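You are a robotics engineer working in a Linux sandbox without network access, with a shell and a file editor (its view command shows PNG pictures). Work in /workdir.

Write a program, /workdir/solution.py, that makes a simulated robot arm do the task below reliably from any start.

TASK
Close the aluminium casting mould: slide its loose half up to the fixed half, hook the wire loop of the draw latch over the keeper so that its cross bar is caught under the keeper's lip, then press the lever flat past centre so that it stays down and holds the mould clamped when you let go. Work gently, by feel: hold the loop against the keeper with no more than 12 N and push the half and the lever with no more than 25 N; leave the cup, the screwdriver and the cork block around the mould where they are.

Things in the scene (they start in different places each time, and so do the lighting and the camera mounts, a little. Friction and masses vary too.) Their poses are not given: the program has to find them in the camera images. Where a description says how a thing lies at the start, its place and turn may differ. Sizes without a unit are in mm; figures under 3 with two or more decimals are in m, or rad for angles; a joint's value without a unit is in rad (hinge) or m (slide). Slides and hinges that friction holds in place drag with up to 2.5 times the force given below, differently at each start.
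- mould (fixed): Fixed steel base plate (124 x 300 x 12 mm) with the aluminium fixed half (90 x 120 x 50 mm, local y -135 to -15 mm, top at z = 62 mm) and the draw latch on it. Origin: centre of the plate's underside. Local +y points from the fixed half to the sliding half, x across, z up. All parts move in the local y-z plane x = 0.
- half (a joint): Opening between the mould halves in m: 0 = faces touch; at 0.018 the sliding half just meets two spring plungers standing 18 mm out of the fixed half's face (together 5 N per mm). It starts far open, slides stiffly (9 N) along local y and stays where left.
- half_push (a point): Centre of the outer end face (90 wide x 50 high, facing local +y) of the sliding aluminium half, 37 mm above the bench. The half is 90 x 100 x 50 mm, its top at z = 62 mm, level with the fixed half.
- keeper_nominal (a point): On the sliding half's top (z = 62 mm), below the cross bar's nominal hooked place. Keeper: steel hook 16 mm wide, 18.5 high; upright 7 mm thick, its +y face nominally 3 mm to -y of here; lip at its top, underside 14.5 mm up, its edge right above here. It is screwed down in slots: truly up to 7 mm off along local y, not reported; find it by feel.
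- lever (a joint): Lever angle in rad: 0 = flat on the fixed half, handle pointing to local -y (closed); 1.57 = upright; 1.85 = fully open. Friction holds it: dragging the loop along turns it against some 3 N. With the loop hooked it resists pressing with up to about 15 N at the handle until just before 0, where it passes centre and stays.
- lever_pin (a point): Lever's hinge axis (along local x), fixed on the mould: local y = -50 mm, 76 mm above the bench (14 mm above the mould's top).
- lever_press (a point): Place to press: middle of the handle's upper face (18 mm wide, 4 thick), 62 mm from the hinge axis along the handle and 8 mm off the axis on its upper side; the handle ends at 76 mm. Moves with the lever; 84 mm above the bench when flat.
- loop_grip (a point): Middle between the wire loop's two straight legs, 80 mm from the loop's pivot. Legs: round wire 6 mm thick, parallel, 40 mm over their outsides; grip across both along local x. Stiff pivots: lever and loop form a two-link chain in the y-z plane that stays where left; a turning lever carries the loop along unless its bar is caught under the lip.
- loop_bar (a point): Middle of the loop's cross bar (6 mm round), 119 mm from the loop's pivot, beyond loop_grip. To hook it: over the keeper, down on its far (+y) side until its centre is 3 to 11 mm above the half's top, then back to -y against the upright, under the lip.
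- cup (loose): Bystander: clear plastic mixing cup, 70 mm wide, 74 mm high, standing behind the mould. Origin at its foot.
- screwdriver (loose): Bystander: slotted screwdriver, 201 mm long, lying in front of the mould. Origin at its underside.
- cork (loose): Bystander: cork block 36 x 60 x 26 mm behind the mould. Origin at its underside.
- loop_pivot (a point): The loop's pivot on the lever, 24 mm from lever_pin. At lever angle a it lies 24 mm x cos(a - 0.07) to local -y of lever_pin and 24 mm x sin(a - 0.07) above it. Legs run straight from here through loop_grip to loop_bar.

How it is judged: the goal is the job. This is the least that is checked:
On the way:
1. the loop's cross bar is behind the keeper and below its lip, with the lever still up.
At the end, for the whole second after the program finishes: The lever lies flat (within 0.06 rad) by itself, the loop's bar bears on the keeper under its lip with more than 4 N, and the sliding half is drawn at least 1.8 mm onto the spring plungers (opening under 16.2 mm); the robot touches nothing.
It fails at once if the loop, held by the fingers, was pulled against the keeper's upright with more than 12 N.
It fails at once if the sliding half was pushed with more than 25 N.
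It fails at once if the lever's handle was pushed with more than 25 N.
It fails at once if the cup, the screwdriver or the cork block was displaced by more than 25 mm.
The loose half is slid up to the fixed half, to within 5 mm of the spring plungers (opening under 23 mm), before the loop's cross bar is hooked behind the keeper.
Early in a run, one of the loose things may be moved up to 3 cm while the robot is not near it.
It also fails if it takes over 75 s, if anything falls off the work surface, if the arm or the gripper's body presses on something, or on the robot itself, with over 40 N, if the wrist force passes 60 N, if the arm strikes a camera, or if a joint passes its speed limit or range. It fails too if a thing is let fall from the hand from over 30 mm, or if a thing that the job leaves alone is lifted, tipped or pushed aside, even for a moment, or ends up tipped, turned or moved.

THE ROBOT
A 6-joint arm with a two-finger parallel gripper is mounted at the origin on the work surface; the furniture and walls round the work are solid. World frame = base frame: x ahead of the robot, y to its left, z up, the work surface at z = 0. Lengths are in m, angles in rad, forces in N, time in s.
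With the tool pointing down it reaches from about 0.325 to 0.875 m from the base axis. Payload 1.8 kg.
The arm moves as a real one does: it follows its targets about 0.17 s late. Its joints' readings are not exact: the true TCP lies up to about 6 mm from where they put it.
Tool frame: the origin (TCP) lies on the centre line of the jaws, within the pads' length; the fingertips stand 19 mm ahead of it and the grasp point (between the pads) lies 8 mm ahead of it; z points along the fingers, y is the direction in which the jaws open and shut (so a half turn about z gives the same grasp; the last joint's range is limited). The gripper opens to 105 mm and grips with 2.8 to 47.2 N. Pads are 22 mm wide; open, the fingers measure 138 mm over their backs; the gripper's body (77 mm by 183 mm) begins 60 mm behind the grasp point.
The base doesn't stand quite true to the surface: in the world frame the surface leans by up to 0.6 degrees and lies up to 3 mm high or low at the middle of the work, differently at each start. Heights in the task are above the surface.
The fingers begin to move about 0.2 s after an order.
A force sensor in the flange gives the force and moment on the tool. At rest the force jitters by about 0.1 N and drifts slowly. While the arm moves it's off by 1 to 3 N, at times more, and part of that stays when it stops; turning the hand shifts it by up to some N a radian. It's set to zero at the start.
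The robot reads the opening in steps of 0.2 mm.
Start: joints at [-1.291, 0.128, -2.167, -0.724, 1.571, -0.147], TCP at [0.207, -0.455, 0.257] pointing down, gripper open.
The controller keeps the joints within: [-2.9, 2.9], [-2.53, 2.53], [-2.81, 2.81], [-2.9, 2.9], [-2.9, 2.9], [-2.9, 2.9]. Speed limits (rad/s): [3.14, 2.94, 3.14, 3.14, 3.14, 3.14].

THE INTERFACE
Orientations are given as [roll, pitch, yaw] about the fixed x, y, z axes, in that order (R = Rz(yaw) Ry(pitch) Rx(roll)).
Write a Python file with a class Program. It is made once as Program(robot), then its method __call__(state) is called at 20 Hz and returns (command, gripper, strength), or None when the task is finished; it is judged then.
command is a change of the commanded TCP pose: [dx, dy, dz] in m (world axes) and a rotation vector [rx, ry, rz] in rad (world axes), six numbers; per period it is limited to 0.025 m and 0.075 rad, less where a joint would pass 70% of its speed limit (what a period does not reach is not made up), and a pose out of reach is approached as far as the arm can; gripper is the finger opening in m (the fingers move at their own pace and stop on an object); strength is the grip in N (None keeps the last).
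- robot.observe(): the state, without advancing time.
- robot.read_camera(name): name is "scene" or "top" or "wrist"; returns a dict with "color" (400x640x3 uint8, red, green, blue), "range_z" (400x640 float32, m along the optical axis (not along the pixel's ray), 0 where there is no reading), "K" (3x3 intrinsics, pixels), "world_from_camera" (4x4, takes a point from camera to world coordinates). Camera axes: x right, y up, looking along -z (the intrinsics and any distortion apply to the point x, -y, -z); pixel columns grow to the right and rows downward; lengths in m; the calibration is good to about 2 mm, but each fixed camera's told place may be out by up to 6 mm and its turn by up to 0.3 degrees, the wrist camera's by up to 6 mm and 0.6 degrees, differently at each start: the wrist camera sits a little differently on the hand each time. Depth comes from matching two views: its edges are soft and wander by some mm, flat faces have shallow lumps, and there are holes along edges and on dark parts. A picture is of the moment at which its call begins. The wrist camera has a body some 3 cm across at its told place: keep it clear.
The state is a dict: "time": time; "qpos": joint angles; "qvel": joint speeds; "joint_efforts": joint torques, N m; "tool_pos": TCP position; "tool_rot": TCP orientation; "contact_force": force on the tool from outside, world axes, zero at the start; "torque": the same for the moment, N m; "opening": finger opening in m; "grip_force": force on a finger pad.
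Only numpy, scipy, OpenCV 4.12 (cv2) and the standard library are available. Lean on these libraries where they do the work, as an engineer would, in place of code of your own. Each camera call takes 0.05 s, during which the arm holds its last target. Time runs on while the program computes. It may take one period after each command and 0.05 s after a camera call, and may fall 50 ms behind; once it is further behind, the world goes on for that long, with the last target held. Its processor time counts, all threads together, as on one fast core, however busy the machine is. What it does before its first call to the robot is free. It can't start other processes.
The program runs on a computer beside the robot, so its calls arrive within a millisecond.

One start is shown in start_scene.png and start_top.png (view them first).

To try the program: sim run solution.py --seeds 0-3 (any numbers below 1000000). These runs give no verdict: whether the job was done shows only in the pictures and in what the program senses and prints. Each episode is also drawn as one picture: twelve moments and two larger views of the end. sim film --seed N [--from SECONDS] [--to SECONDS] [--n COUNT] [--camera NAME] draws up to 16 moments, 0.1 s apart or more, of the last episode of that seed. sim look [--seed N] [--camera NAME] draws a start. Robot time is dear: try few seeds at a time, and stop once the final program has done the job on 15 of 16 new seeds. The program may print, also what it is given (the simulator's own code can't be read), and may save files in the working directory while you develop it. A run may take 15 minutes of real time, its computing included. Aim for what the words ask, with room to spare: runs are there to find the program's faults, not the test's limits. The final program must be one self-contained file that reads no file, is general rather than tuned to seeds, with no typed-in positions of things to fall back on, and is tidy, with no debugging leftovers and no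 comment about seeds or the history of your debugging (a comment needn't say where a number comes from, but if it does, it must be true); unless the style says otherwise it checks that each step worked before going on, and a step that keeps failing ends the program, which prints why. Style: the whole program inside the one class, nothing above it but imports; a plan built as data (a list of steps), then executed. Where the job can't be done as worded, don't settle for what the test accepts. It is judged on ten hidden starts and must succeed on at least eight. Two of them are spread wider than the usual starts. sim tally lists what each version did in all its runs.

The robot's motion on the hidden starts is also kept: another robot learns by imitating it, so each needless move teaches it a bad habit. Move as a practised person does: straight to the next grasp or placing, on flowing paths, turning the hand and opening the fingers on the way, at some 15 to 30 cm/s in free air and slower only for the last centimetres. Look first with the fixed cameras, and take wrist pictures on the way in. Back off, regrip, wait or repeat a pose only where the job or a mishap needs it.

View /workdir/start_scene.png

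View /workdir/start_top.png

```bash
cd /workdir; ls -la; sim --help; sim run --help; sim look --help; sim film --help; nproc; python3 -c "import scipy,cv2,numpy;print(scipy.__version__,numpy.__version__)"; python3 -c "import matplotlib"
```

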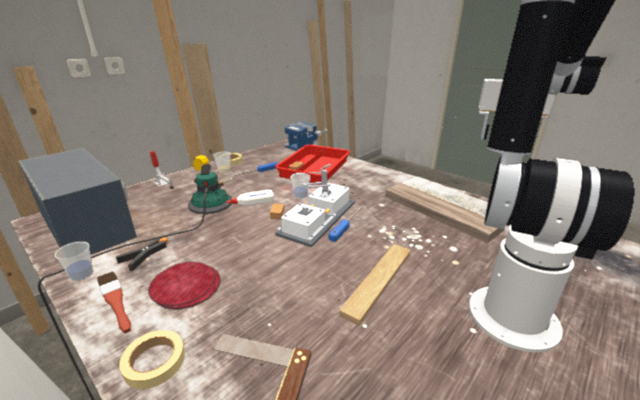

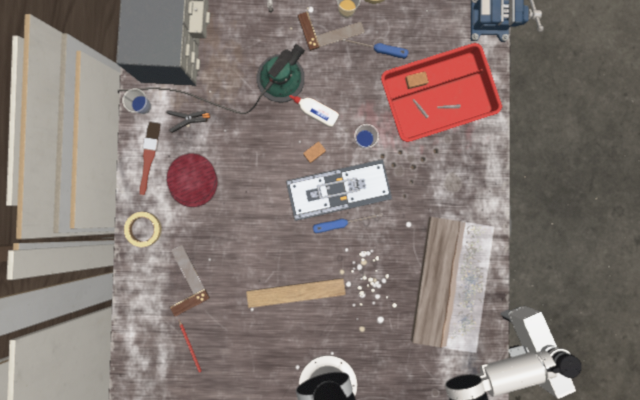

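```text
total 756
drwxr-xr-x  3 agent agent   4096 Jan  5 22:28 .
drwxr-xr-x 23 root  root    4096 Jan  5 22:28 ..
drwxr-xr-x  2 agent agent   4096 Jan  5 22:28 pics
-rw-r--r--  1 agent agent 433072 Jan  1  1970 start_scene.png
-rw-r--r--  1 agent agent 327583 Jan  1  1970 start_top.png
usage: sim [-h] {run,look,film,tally} ...

positional arguments:
  {run,look,film,tally}

options:
  -h, --help            show this help message and exit
usage: sim run [-h] [--seeds SEEDS] [--film] program

positional arguments:
  program

options:
  -h, --help     show this help message and exit
  --seeds SEEDS
  --film
usage: sim look [-h] [--seed SEED] [--camera CAMERA]

options:
  -h, --help       show this help message and exit
  --seed SEED
  --camera CAMERA
usage: sim film [-h] [--seed SEED] [--from START] [--to STOP] [--n N]
                [--camera CAMERA]

options:
  -h, --help       show this help message and exit
  --seed SEED
  --from START
  --to STOP
  --n N
  --camera CAMERA
4
1.16.1 2.3.5
Traceback (most recent call last):
  File "<string>", line 1, in <module>
    import matplotlib
ModuleNotFoundError: No module named 'matplotlib'
```

```bash
cd /workdir; mkdir -p data; cat > probe0.py <<'E'
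import numpy as np, pickle, time
class Program:
    def __init__(s, robot):
        s.r=robot
    def __call__(s, st):
        d={n:s.r.read_camera(n) for n in ("scene","top","wrist")}
        d['st']=st
        tag=int(abs(d['top']['world_from_camera'][0,3])*1e7)%100000
        pickle.dump(d,open(f'data/start_{tag}.pkl','wb'))
        np.set_printoptions(precision=4,suppress=True)
        print(tag, st)
        for n in ("scene","top","wrist"): print(n,list(d[n].keys()),d[n]['K'],d[n]['world_from_camera'])
        return None
E
sim run probe0.py --seeds 0-5; ls data pics
```

```text
seed 0: ran (1.45 s)
  peaks (forces smoothed over 0.04 s; joint_speed as a share of its limit): {'wrist_N': 0.01, 'joint_speed': 0.0}
  printed:
    6547 {'time': 0.0, 'qpos': array([-1.2907,  0.1288, -2.1679, -0.7237,  1.5708, -0.1467]), 'qvel': array([ 0.0017, -0.0011, -0.0039, -0.0011, -0.0029, -0.    ]), 'joint_efforts': array([ -0.012 , -16.3507,  19.3832,  -3.345 ,  -0.0141,   0.0196]), 'tool_pos': array([ 0.2068, -0.4546,  0.2566]), 'tool_rot': array([-3.1413,  0.0021, -1.144 ]), 'contact_force': array([0., 0., 0.]), 'torque': array([-0.0001, -0.001 ,  0.0006]), 'grip_force': 0.0, 'opening': 0.105324}
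    scene ['color', 'range_z', 'K', 'world_from_camera'] [[335.9274   0.     317.386 ]
     [  0.     335.9274 196.5334]
     [  0.       0.       1.    ]] [[-0.7358  0.2706 -0.6208 -0.0603]
     [-0.6766 -0.3319  0.6573  0.6542]
     [-0.0281  0.9037  0.4273  0.5278]
     [ 0.      0.      0.      1.    ]]
    top ['color', 'range_z', 'K', 'world_from_camera'] [[484.0684   0.     311.9926]
     [  0.     484.0684 199.8686]
     [  0.       0.       1.    ]] [[ 0.0027  0.9986 -0.0535  0.4907]
     [-1.      0.0025 -0.0042  0.0578]
     [-0.0041  0.0535  0.9986  1.4399]
     [ 0.      0.      0.      1.    ]]
    wrist ['color', 'range_z', 'K', 'world_from_camera'] [[346.3956   0.     315.9942]
     [  0.     346.3956 194.7432]
     [  0.       0.       1.    ]] [[-0.9107  0.4003  0.1021  0.2559]
     [-0.4131 -0.8816 -0.2281 -0.5059]
     [-0.0012 -0.2499  0.9683  0.3919]
     [ 0.      0.      0.      1.    ]]
seed 1: ran (1.45 s)
  peaks (forces smoothed over 0.04 s; joint_speed as a share of its limit): {'wrist_N': 0.01, 'joint_speed': 0.0}
  printed:
    20455 {'time': 0.0, 'qpos': array([-1.2907,  0.1288, -2.1679, -0.7238,  1.5708, -0.1467]), 'qvel': array([-0.0009,  0.0007, -0.0032,  0.0005,  0.0039,  0.0031]), 'joint_efforts': array([  0.1783, -25.2292,  12.7901,  -3.3352,   0.0487,   0.046 ]), 'tool_pos': array([ 0.2068, -0.4546,  0.2566]), 'tool_rot': array([-3.1413,  0.0021, -1.144 ]), 'contact_force': array([0., 0., 0.]), 'torque': array([0.0113, 0.0075, 0.0043]), 'grip_force': 0.0, 'opening': 0.105324}
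    scene ['color', 'range_z', 'K', 'world_from_camera'] [[335.9274   0.     317.386 ]
     [  0.     335.9274 196.5334]
     [  0.       0.       1.    ]] [[-0.7068  0.3063 -0.6376 -0.0398]
     [-0.7074 -0.3044  0.6379  0.6758]
     [ 0.0013  0.902   0.4318  0.5287]
     [ 0.      0.      0.      1.    ]]
    top ['color', 'range_z', 'K', 'world_from_camera'] [[484.0684   0.     311.9926]
     [  0.     484.0684 199.8686]
     [  0.       0.       1.    ]] [[-0.0193  0.9996 -0.0208  0.502 ]
     [-0.9998 -0.0191  0.0071  0.0559]
     [ 0.0067  0.021   0.9998  1.433 ]
     [ 0.      0.      0.      1.    ]]
    wrist ['color', 'range_z', 'K', 'world_from_camera'] [[346.3956   0.     315.9942]
     [  0.     346.3956 194.7432]
     [  0.       0.       1.    ]] [[-0.9107  0.4003  0.1021  0.2559]
     [-0.4131 -0.8817 -0.2281 -0.5059]
     [-0.0012 -0.2499  0.9683  0.3919]
     [ 0.      0.      0.      1.    ]]
seed 2: ran (1.45 s)
  peaks (forces smoothed over 0.04 s; joint_speed as a share of its limit): {'wrist_N': 0.01, 'joint_speed': 0.0}
  printed:
    38825 {'time': 0.0, 'qpos': array([-1.2907,  0.1288, -2.1679, -0.7237,  1.5708, -0.1467]), 'qvel': array([-0.0012, -0.0017,  0.0027,  0.0009,  0.0023, -0.0027]), 'joint_efforts': array([ -0.0556, -16.4422,  19.391 ,  -3.3471,  -0.0115,  -0.0357]), 'tool_pos': array([ 0.2069, -0.4546,  0.2566]), 'tool_rot': array([-3.1413,  0.0021, -1.144 ]), 'contact_force': array([0., 0., 0.]), 'torque': array([-0.0002,  0.0016,  0.0012]), 'grip_force': 0.0, 'opening': 0.105324}
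    scene ['color', 'range_z', 'K', 'world_from_camera'] [[335.9274   0.     317.386 ]
     [  0.     335.9274 196.5334]
     [  0.       0.       1.    ]] [[-0.7159  0.301  -0.63   -0.066 ]
     [-0.6982 -0.3144  0.6432  0.6532]
     [-0.0044  0.9003  0.4352  0.5327]
     [ 0.      0.      0.      1.    ]]
    top ['color', 'range_z', 'K', 'world_from_camera'] [[484.0684   0.     311.9926]
     [  0.     484.0684 199.8686]
     [  0.       0.       1.    ]] [[-0.0294  0.9982 -0.0532  0.4739]
     [-0.9995 -0.03   -0.0098  0.0375]
     [-0.0114  0.0528  0.9985  1.4608]
     [ 0.      0.      0.      1.    ]]
    wrist ['color', 'range_z', 'K', 'world_from_camera'] [[346.3956   0.     315.9942]
     [  0.     346.3956 194.7432]
     [  0.       0.       1.    ]] [[-0.9107  0.4003  0.1021  0.2559]
     [-0.4131 -0.8816 -0.2281 -0.5059]
     [-0.0013 -0.2499  0.9683  0.3919]
     [ 0.      0.      0.      1.    ]]
seed 3: ran (1.45 s)
  peaks (forces smoothed over 0.04 s; joint_speed as a share of its limit): {'wrist_N': 0.01, 'joint_speed': 0.0}
  printed:
    72600 {'time': 0.0, 'qpos': array([-1.2907,  0.1288, -2.1679, -0.7237,  1.5708, -0.1467]), 'qvel': array([-0.0015,  0.002 ,  0.0001,  0.002 , -0.0008, -0.0016]), 'joint_efforts': array([ -0.1719, -16.6438,  19.2996,  -3.2866,   0.006 ,  -0.0073]), 'tool_pos': array([ 0.2069, -0.4546,  0.2566]), 'tool_rot': array([-3.1412,  0.0021, -1.144 ]), 'contact_force': array([0., 0., 0.]), 'torque': array([-0.0089,  0.0014,  0.0068]), 'grip_force': 0.0, 'opening': 0.105324}
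    scene ['color', 'range_z', 'K', 'world_from_camera'] [[335.9274   0.     317.386 ]
     [  0.     335.9274 196.5334]
     [  0.       0.       1.    ]] [[-0.7034  0.3065 -0.6413 -0.0608]
     [-0.7107 -0.2873  0.6422  0.667 ]
     [ 0.0126  0.9075  0.4199  0.5278]
     [ 0.      0.      0.      1.    ]]
    top ['color', 'range_z', 'K', 'world_from_camera'] [[484.0684   0.     311.9926]
     [  0.     484.0684 199.8686]
     [  0.       0.       1.    ]] [[-0.0125  0.9988 -0.0469  0.4773]
     [-0.9999 -0.0127 -0.0054  0.043 ]
     [-0.0059  0.0469  0.9989  1.4534]
     [ 0.      0.      0.      1.    ]]
    wrist ['color', 'range_z', 'K', 'world_from_camera'] [[346.3956   0.     315.9942]
     [  0.     346.3956 194.7432]
     [  0.       0.       1.    ]] [[-0.9107  0.4003  0.1021  0.2559]
     [-0.4131 -0.8816 -0.2281 -0.5059]
     [-0.0013 -0.2499  0.9683  0.3919]
     [ 0.      0.      0.      1.    ]]
seed 4: ran (1.45 s)
  peaks (forces smoothed over 0.04 s; joint_speed as a share of its limit): {'wrist_N': 0.01, 'joint_speed': 0.0}
  printed:
    4684 {'time': 0.0, 'qpos': array([-1.2907,  0.1288, -2.1679, -0.7237,  1.5708, -0.1467]), 'qvel': array([-0.0004,  0.0009, -0.0011, -0.0017, -0.0017,  0.0009]), 'joint_efforts': array([  0.1362, -25.3697,  19.2999,  -3.3226,  -0.0471,  -0.0271]), 'tool_pos': array([ 0.2068, -0.4546,  0.2566]), 'tool_rot': array([-3.1413,  0.0022, -1.144 ]), 'contact_force': array([0., 0., 0.]), 'torque': array([ 0.0016, -0.003 ,  0.0138]), 'grip_force': 0.0, 'opening': 0.105324}
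    scene ['color', 'range_z', 'K', 'world_from_camera'] [[335.9274   0.     317.386 ]
     [  0.     335.9274 196.5334]
     [  0.       0.       1.    ]] [[-0.7195  0.3166 -0.6181 -0.0463]
     [-0.6943 -0.3104  0.6493  0.6809]
     [ 0.0137  0.8964  0.4431  0.551 ]
     [ 0.      0.      0.      1.    ]]
    top ['color', 'range_z', 'K', 'world_from_camera'] [[484.0684   0.     311.9926]
     [  0.     484.0684 199.8686]
     [  0.       0.       1.    ]] [[-0.0324  0.9982 -0.0512  0.5005]
     [-0.9994 -0.032   0.0092  0.0568]
     [ 0.0075  0.0515  0.9986  1.4325]
     [ 0.      0.      0.      1.    ]]
    wrist ['color', 'range_z', 'K', 'world_from_camera'] [[346.3956   0.     315.9942]
     [  0.     346.3956 194.7432]
     [  0.       0.       1.    ]] [[-0.9107  0.4003  0.1021  0.2559]
     [-0.4131 -0.8817 -0.2281 -0.5059]
     [-0.0012 -0.2499  0.9683  0.3919]
     [ 0.      0.      0.      1.    ]]
seed 5: ran (1.45 s)
  peaks (forces smoothed over 0.04 s; joint_speed as a share of its limit): {'wrist_N': 0.01, 'joint_speed': 0.0}
  printed:
    57268 {'time': 0.0, 'qpos': array([-1.2907,  0.1288, -2.1679, -0.7238,  1.5708, -0.1467]), 'qvel': array([ 0.001 ,  0.0039, -0.0018, -0.0044,  0.001 , -0.0003]), 'joint_efforts': array([ -0.0495, -16.5263,  12.7612,  -3.3064,  -0.0677,   0.0229]), 'tool_pos': array([ 0.2069, -0.4546,  0.2566]), 'tool_rot': array([-3.1413,  0.0021, -1.144 ]), 'contact_force': array([0., 0., 0.]), 'torque': array([-0.0133, -0.0047, -0.0011]), 'grip_force': 0.0, 'opening': 0.105324}
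    scene ['color', 'range_z', 'K', 'world_from_camera'] [[335.9274   0.     317.386 ]
     [  0.     335.9274 196.5334]
     [  0.       0.       1.    ]] [[-0.7078  0.2723 -0.6518 -0.0553]
     [-0.7062 -0.2937  0.6442  0.6806]
     [-0.016   0.9163  0.4002  0.5288]
     [ 0.      0.      0.      1.    ]]
    top ['color', 'range_z', 'K', 'world_from_camera'] [[484.0684   0.     311.9926]
     [  0.     484.0684 199.8686]
     [  0.       0.       1.    ]] [[-0.0203  0.9978 -0.0633  0.4657]
     [-0.9998 -0.0206 -0.0047  0.0413]
     [-0.006   0.0632  0.998   1.4597]
     [ 0.      0.      0.      1.    ]]
    wrist ['color', 'range_z', 'K', 'world_from_camera'] [[346.3956   0.     315.9942]
     [  0.     346.3956 194.7432]
     [  0.       0.       1.    ]] [[-0.9107  0.4003  0.1021  0.2559]
     [-0.4131 -0.8816 -0.2281 -0.5059]
     [-0.0012 -0.2499  0.9683  0.3919]
     [ 0.      0.      0.      1.    ]]
6 run
data:
start_20455.pkl
start_38825.pkl
start_4684.pkl
start_57268.pkl
start_6547.pkl
start_72600.pkl

pics:
```

```bash
cd /workdir; ls -R pics . | head -30; cat > vis.py <<'E'
import numpy as np, cv2, pickle, glob
def cloud(c):
    z=c['range_z'];K=c['K'];T=c['world_from_camera']
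    v,u=np.indices(z.shape)
    p=np.stack([(u-K[0,2])/K[0,0]*z,-(v-K[1,2])/K[1,1]*z,-z],-1)
    return p@T[:3,:3].T+T[:3,3], z>0
def hm(P,ok,lo=-.01,hi=.16):
    h=np.clip((P[...,2]-lo)/(hi-lo)*255,0,255).astype(np.uint8)
    h=cv2.applyColorMap(h,cv2.COLORMAP_TURBO);h[~ok]=0
    return h
if __name__=='__main__':
  tags=[6547,20455,38825,72600,4684,57268]
  for cam,(x0,y0,w,h) in dict(top=(250,120,170,130),scene=(230,140,170,130)).items():
    rows=[]
    for t in tags:
        d=pickle.load(open(f'data/start_{t}.pkl','rb'))[cam]
        P,ok=cloud(d)
        a=np.hstack([d['color'][y0:y0+h,x0:x0+w,::-1],hm(P,ok)[y0:y0+h,x0:x0+w]])
        rows.append(cv2.resize(a,None,fx=3,fy=3,interpolation=cv2.INTER_CUBIC))
    cv2.imwrite(f'v_{cam}.png',np.hstack([np.vstack(rows[:3]),np.vstack(rows[3:])]))
E
python3 vis.py
```

View /workdir/v_top.png

View /workdir/v_scene.png

```text
.:
data
pics
probe0.py
start_scene.png
start_top.png

./data:
start_20455.pkl
start_38825.pkl
start_4684.pkl
start_57268.pkl
start_6547.pkl
start_72600.pkl

./pics:

pics:
```

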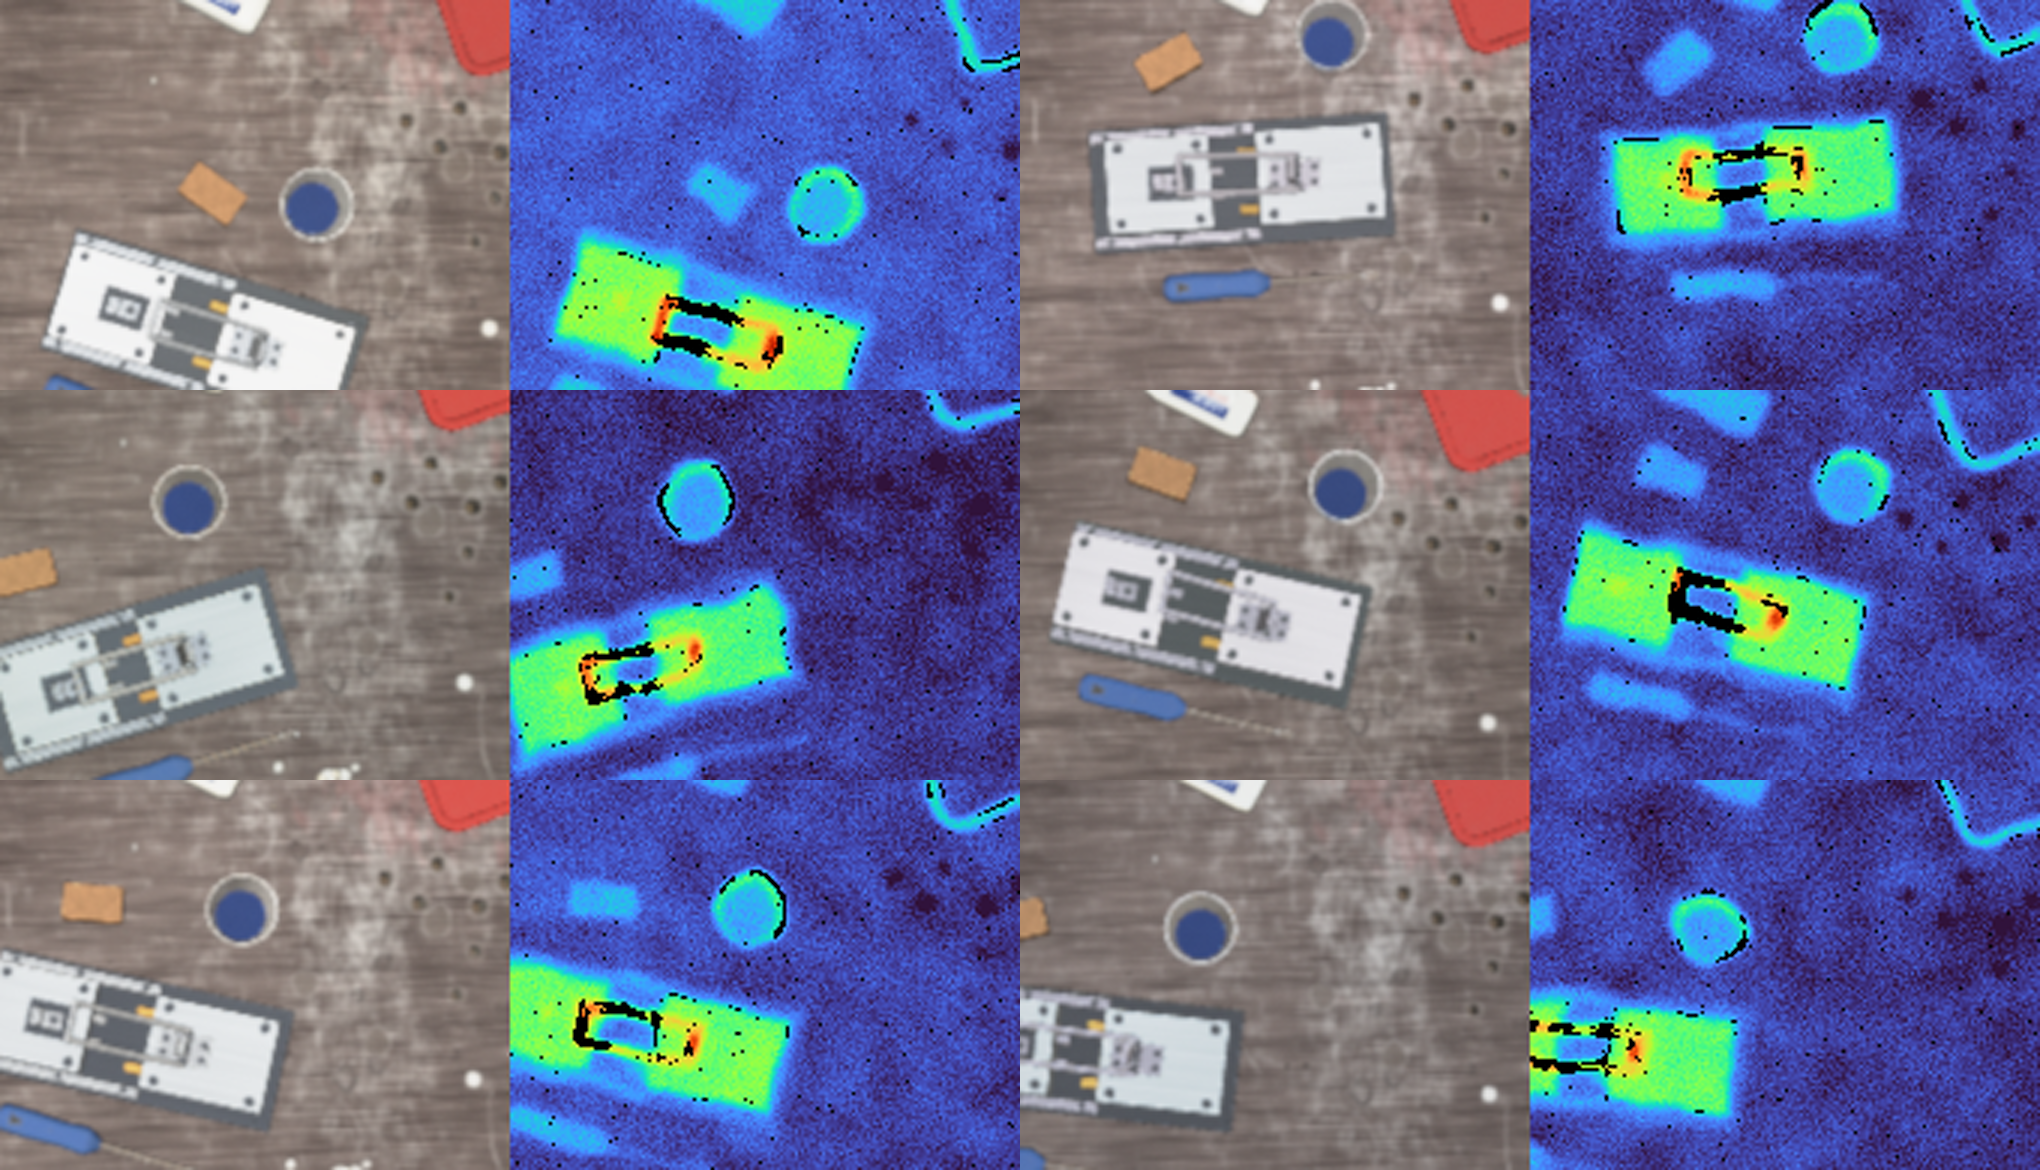

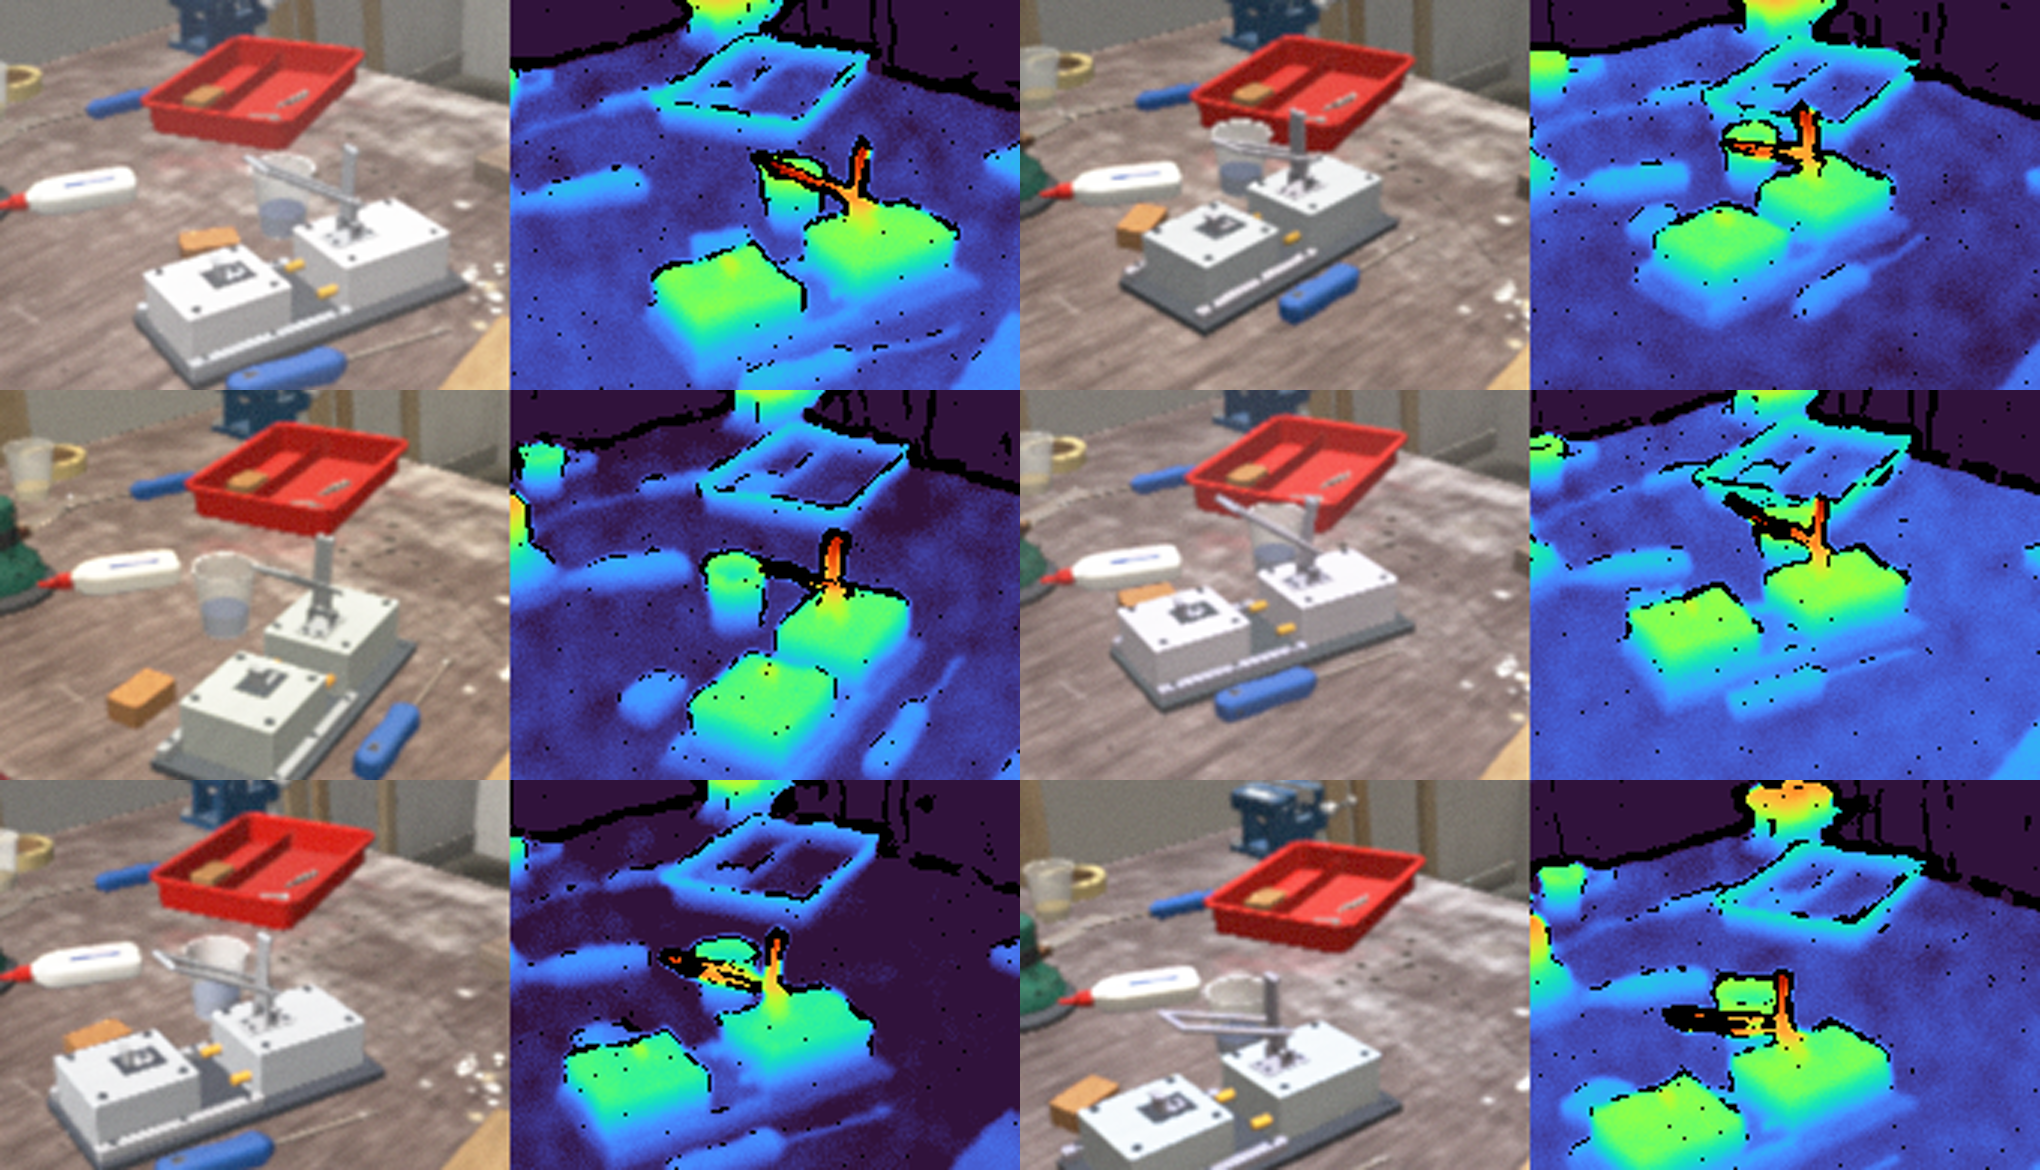

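```bash
cd /workdir; cat > v2.py <<'E'
from vis import *
from scipy.spatial.transform import Rotation as R
np.set_printoptions(precision=4,suppress=True)
rows=[]
for t in [6547,20455,38825]:
    D=pickle.load(open(f'data/start_{t}.pkl','rb'));d=D['wrist'];st=D['st']
    T=np.eye(4);T[:3,:3]=R.from_euler('xyz',st['tool_rot']).as_matrix();T[:3,3]=st['tool_pos']
    d['world_from_camera']=np.linalg.inv(T)@d['world_from_camera'];print(d['world_from_camera'])
    P,ok=cloud(d)
    rows.append(np.hstack([d['color'][...,::-1],hm(P,ok,-.08,.05)]))
cv2.imwrite('v.png',np.vstack(rows))
E
python3 v2.py
```

View /workdir/v.png

```text
[[-0.0009  0.9688  0.2479  0.0667]
 [ 1.      0.0007  0.0011 -0.0235]
 [ 0.0009  0.2479 -0.9688 -0.1354]
 [ 0.      0.      0.      1.    ]]
[[-0.0009  0.9688  0.2479  0.0667]
 [ 1.      0.0007  0.0011 -0.0235]
 [ 0.0009  0.2479 -0.9688 -0.1354]
 [ 0.      0.      0.      1.    ]]
[[-0.0009  0.9688  0.2479  0.0667]
 [ 1.      0.0007  0.0011 -0.0235]
 [ 0.0009  0.2479 -0.9688 -0.1354]
 [ 0.      0.      0.      1.    ]]
```

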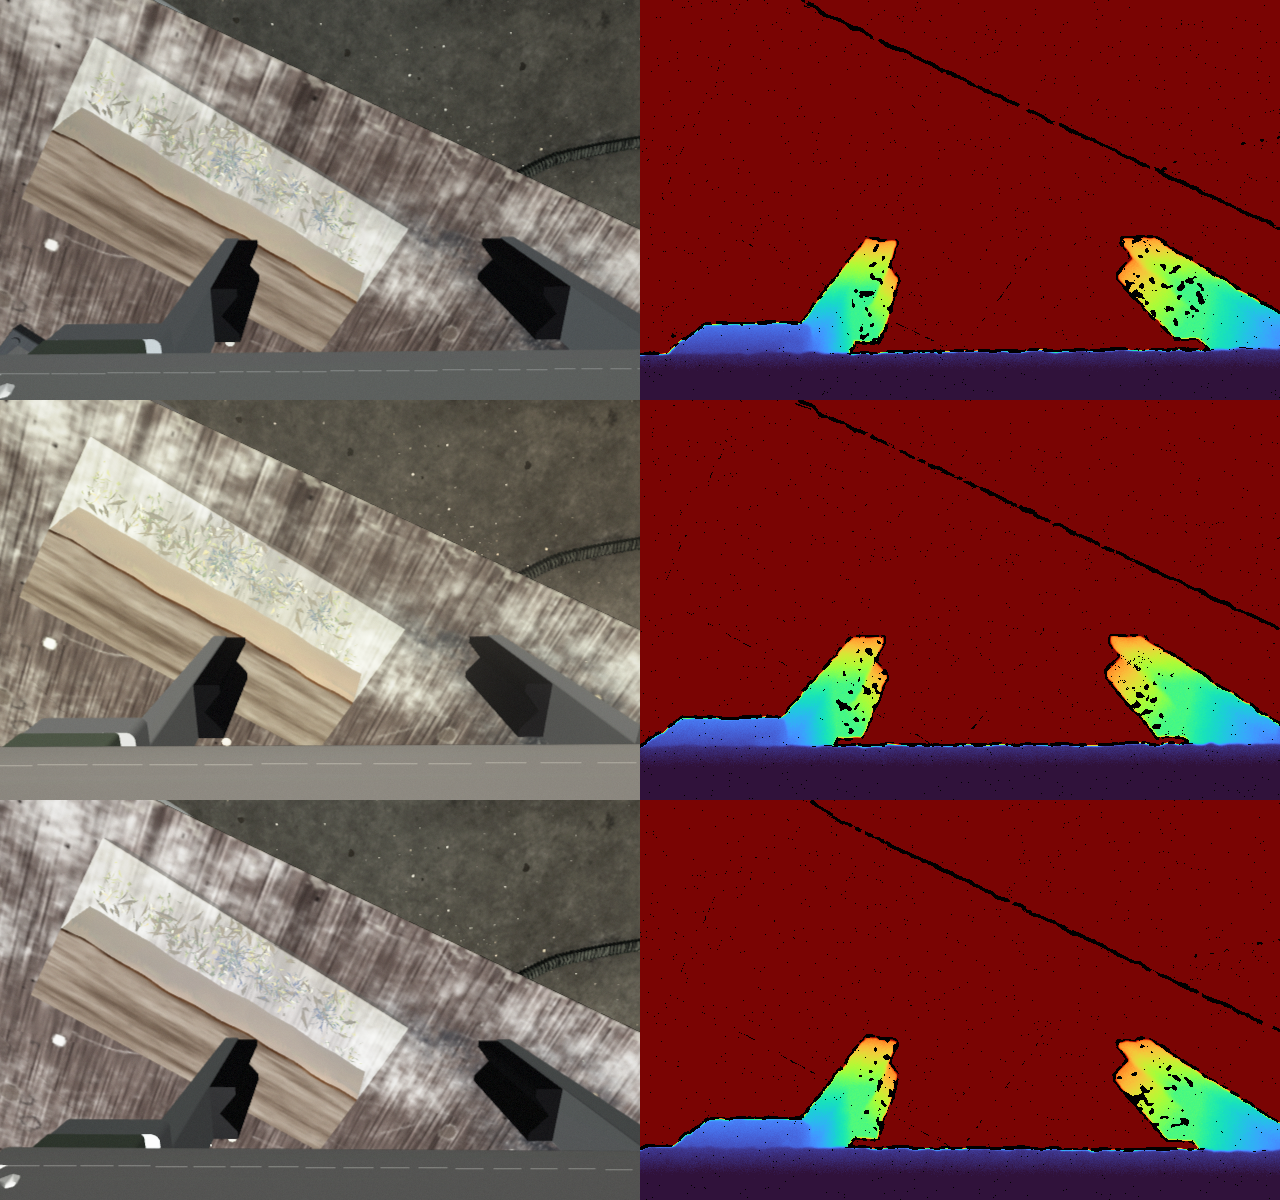

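```bash
cd /workdir; cat > v3.py <<'E'
from vis import *
from scipy.spatial.transform import Rotation as R
np.set_printoptions(precision=2,suppress=True)
rows=[]
def sc(a,b,c,ra,rb,s=4):
    im=np.full(((rb[1]-rb[0])*s,(ra[1]-ra[0])*s,3),255,np.uint8)
    for g in range(ra[0],ra[1],10): im[:,(g-ra[0])*s]=200 if g else 0
    for g in range(rb[0],rb[1],10): im[(g-rb[0])*s]=200 if g else 0
    u=((a-ra[0])*s).astype(int);v=((b-rb[0])*s).astype(int)
    k=(u>=0)&(v>=0)&(u<im.shape[1])&(v<im.shape[0]);im[v[k],u[k]]=c[k]
    return im
if __name__=='__main__':
  for t in [6547,20455,38825,72600,4684,57268]:
    D=pickle.load(open(f'data/start_{t}.pkl','rb'));d=D['wrist'];st=D['st']
    T=np.eye(4);T[:3,:3]=R.from_euler('xyz',st['tool_rot']).as_matrix();T[:3,3]=st['tool_pos']
    d['world_from_camera']=np.linalg.inv(T)@d['world_from_camera']
    P,ok=cloud(d);P=P[ok&(P[...,2]<.04)]*1000
    c=np.where(P[:,1:2]>0,[[255,0,0]],[[0,0,255]])
    rows.append(np.hstack([sc(P[:,1],P[:,2],c,(-90,90),(-100,30),3),sc(P[:,0],P[:,2],c,(-30,50),(-100,30),3)]))
  cv2.imwrite('v.png',np.hstack([np.vstack(rows[:3]),np.vstack(rows[3:])]))
E
python3 v3.py
```

View /workdir/v.png

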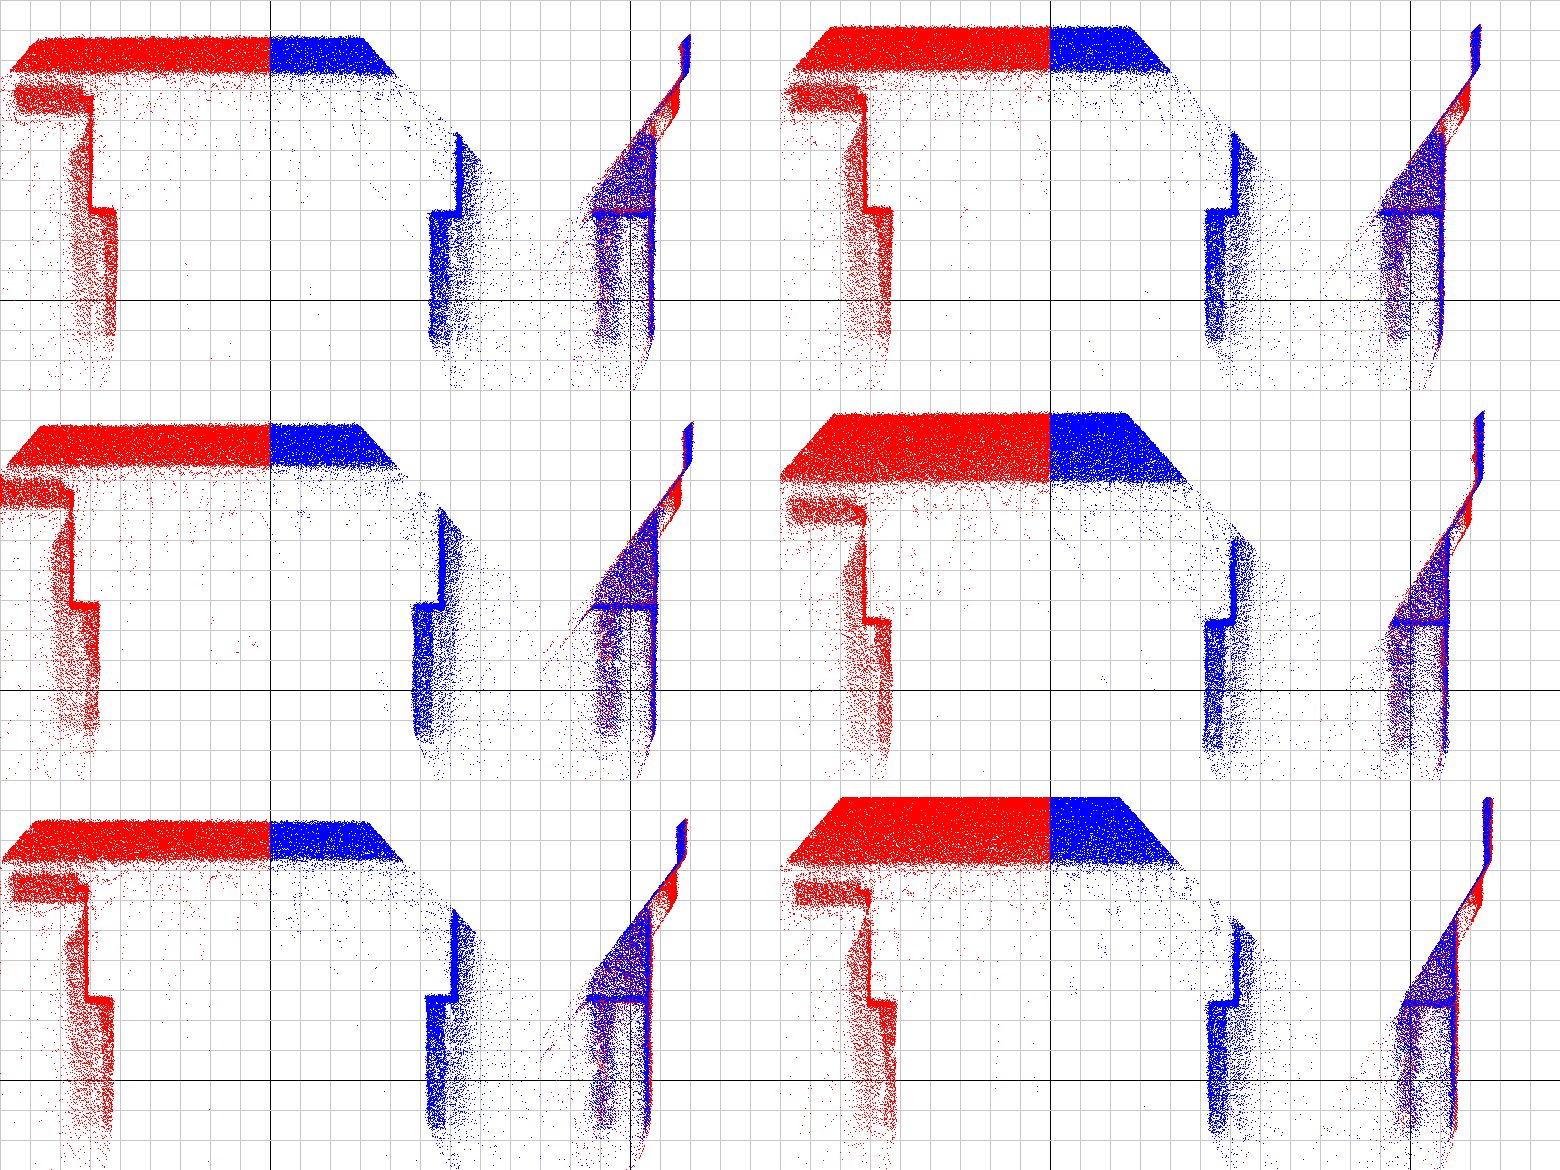

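```bash
cd /workdir; cat > coarse.py <<'E'
import numpy as np, cv2, pickle, time
from vis import cloud
def coarse(c):
    P,ok=cloud(c); P=P[ok]
    r=np.hypot(P[:,0],P[:,1]); P=P[(r>.2)&(r<1.)&(P[:,0]>0)]
    b=P[abs(P[:,2])<.02][::10]
    for tol in (.01,.005,.004):
        A=np.c_[b[:,:2],np.ones(len(b))];pl=np.linalg.lstsq(A,b[:,2],rcond=None)[0];b=b[abs(A@pl-b[:,2])<tol]
    h=P[:,2]-P[:,:2]@pl[:2]-pl[2]
    cell=.006; ex=np.arange(0,1.,cell);ey=np.arange(-.7,.7,cell)
    n=np.histogram2d(P[:,0],P[:,1],(ex,ey))[0]
    k=abs(h-.062)<.014
    top=(np.histogram2d(P[k,0],P[k,1],(ex,ey))[0]/np.maximum(n,1)).astype(np.float32)
    g=np.arange(-32,33)*cell;X,Y=np.meshgrid(g,g,indexing='ij')
    res=[]
    for yaw in np.radians(np.arange(-180,180,5)):
        x=abs(X*np.cos(yaw)+Y*np.sin(yaw));y=-X*np.sin(yaw)+Y*np.cos(yaw)
        latch=(x<.026)&(y>-.07)&(y<.08)
        pos=(x<.045)&(((y>-.135)&(y<-.015))|((y>.045)&(y<.135)))&~latch
        neg=(x<.07)&(y>-.16)&(y<.175)&((x>.045)|(y<-.135)|(y>.15)|((y>-.015)&(y<.03)))
        t=(pos*1.-neg).astype(np.float32)/pos.sum()
        s=cv2.filter2D(top,-1,t,borderType=cv2.BORDER_CONSTANT)
        _,m,_,(j,i)=cv2.minMaxLoc(s);res.append((m,yaw,ex[i]+cell/2,ey[j]+cell/2))
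    res=np.array(res);i=res[:,0].argmax()
    return res[i],res[(i+36)%72,0],pl
if __name__=='__main__':
  cv2.setNumThreads(1)
  for t in [6547,20455,38825,72600,4684,57268]:
    d=pickle.load(open(f'data/start_{t}.pkl','rb'))['top'];t0=time.time()
    print(coarse(d),time.time()-t0)
E
python3 coarse.py
cat vis.py coarse.py | grep -v "^from vis" | sed 's/__name__==.__main__./False/' > probe1.py; cat >> probe1.py <<'E'
from scipy.spatial.transform import Rotation as Rot
class Program:
    def __init__(s,r): s.r=r; s.g=s.run(); s.log=[]; s.pics=[]; s.open=.105
    def __call__(s,st):
        s.st=st
        try: c=next(s.g)
        except StopIteration:
            pickle.dump(dict(log=s.log,pics=s.pics,M=s.M,o=s.o),open(f'data/p1_{s.tag}.pkl','wb')); return None
        s.log.append((st,s.p.copy()))
        return c,s.open,10
    def move(s,p,R,T,snap=(),lin=False):
        p0,R0=s.p.copy(),s.R; rv=(R*R0.inv()).as_rotvec(); n=int(T*20); last=0
        for i in range(1,n+1):
            u=i/n
            if not lin: u=u*u*(3-2*u)
            if i in snap: s.snap()
            s.p=p0+(p-p0)*u
            yield np.r_[(p-p0)*(u-last),rv*(u-last)]; last=u
        s.R=R
    def snap(s): s.pics.append((s.r.observe(),s.r.read_camera('wrist')))
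    def wait(s,n):
        for i in range(n): yield np.zeros(6)
    def run(s):
        top=s.r.read_camera('top'); s.tag=int(abs(top['world_from_camera'][0,3])*1e7)%100000
        s.snap()
        (m,yaw,x,y),_,_=coarse(top); s.o=o=np.array([x,y,0]); s.M=M=Rot.from_euler('z',yaw)
        s.p=s.st['tool_pos'].copy(); s.R=Rot.from_euler('xyz',s.st['tool_rot'])
        R=M*Rot.from_euler('xyz',[np.pi,0,-np.pi/2]); W=lambda *p:o+M.apply(p)
        yield from s.move(W(0,.02,.24),R,3.2,snap=(52,58,62))
        yield from s.wait(10); s.snap(); s.open=.056
        yield from s.move(W(0,.19,.2),R,1.2,snap=(12,18))
        yield from s.move(W(0,.185,.055),R,1.2,snap=(12,20))
        yield from s.wait(8); s.snap()
        f0=s.st['contact_force'].copy(); d=M.apply([0,-1,0]); n=0
        for i in range(140):
            f=-(s.st['contact_force']-f0)@d
            if f>4: n+=1
            if f>24 or n>40: break
            s.p=s.p+d*.0006; yield np.r_[d*.0006,0,0,0]
        yield from s.wait(10); s.snap()
        yield from s.move(s.p-d*.01,R,.8)
        yield from s.move(W(0,.13,.21),R,1.2,snap=(20,))
        yield from s.move(W(0,.06,.21),R,.8,snap=(8,))
        yield from s.wait(8); s.snap()
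E
sim run probe1.py --seeds 0-2
```

```text
(array([ 0.82578057, -0.26179939,  0.477     ,  0.053     ]), np.float64(0.7687040567398071), array([-0.00019431,  0.00509448,  0.00791914])) 0.13059592247009277
(array([0.77801687, 0.26179939, 0.495     , 0.095     ]), np.float64(0.7243459820747375), array([-0.00856215,  0.0031995 ,  0.00344213])) 0.12504982948303223
(array([ 0.85869199, -0.26179939,  0.537     ,  0.107     ]), np.float64(0.7756540179252625), array([0.00365727, 0.00826428, 0.00098586])) 0.1224813461303711
(array([0.80911094, 0.08726646, 0.603     , 0.017     ]), np.float64(0.7392796874046326), array([ 0.00867257, -0.00088624, -0.00422427])) 0.12193608283996582
(array([ 0.87644064, -0.26179939,  0.591     ,  0.041     ]), np.float64(0.807839035987854), array([-0.00609329, -0.00015866,  0.00491433])) 0.12119460105895996
(array([ 0.78291142, -0.08726646,  0.525     ,  0.167     ]), np.float64(0.709813117980957), array([0.00066347, 0.00849192, 0.00023394])) 0.12104916572570801
seed 0: ran (17.22 s, 0.12 s of it while the program computed)
  peaks (forces smoothed over 0.04 s; joint_speed as a share of its limit): {'wrist_N': 14.72, 'joint_speed': 0.32}
seed 1: ran (18.72 s, 0.12 s of it while the program computed)
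  peaks (forces smoothed over 0.04 s; joint_speed as a share of its limit): {'wrist_N': 13.84, 'joint_speed': 0.27}
seed 2: ran (17.47 s, 0.12 s of it while the program computed)
  peaks (forces smoothed over 0.04 s; joint_speed as a share of its limit): {'wrist_N': 16.35, 'joint_speed': 0.35}
seed 0 drawn, picture: /workdir/pics/film_9_0.png
seed 1 drawn, picture: /workdir/pics/film_9_1.png
seed 2 drawn, picture: /workdir/pics/film_9_2.png
3 run
```

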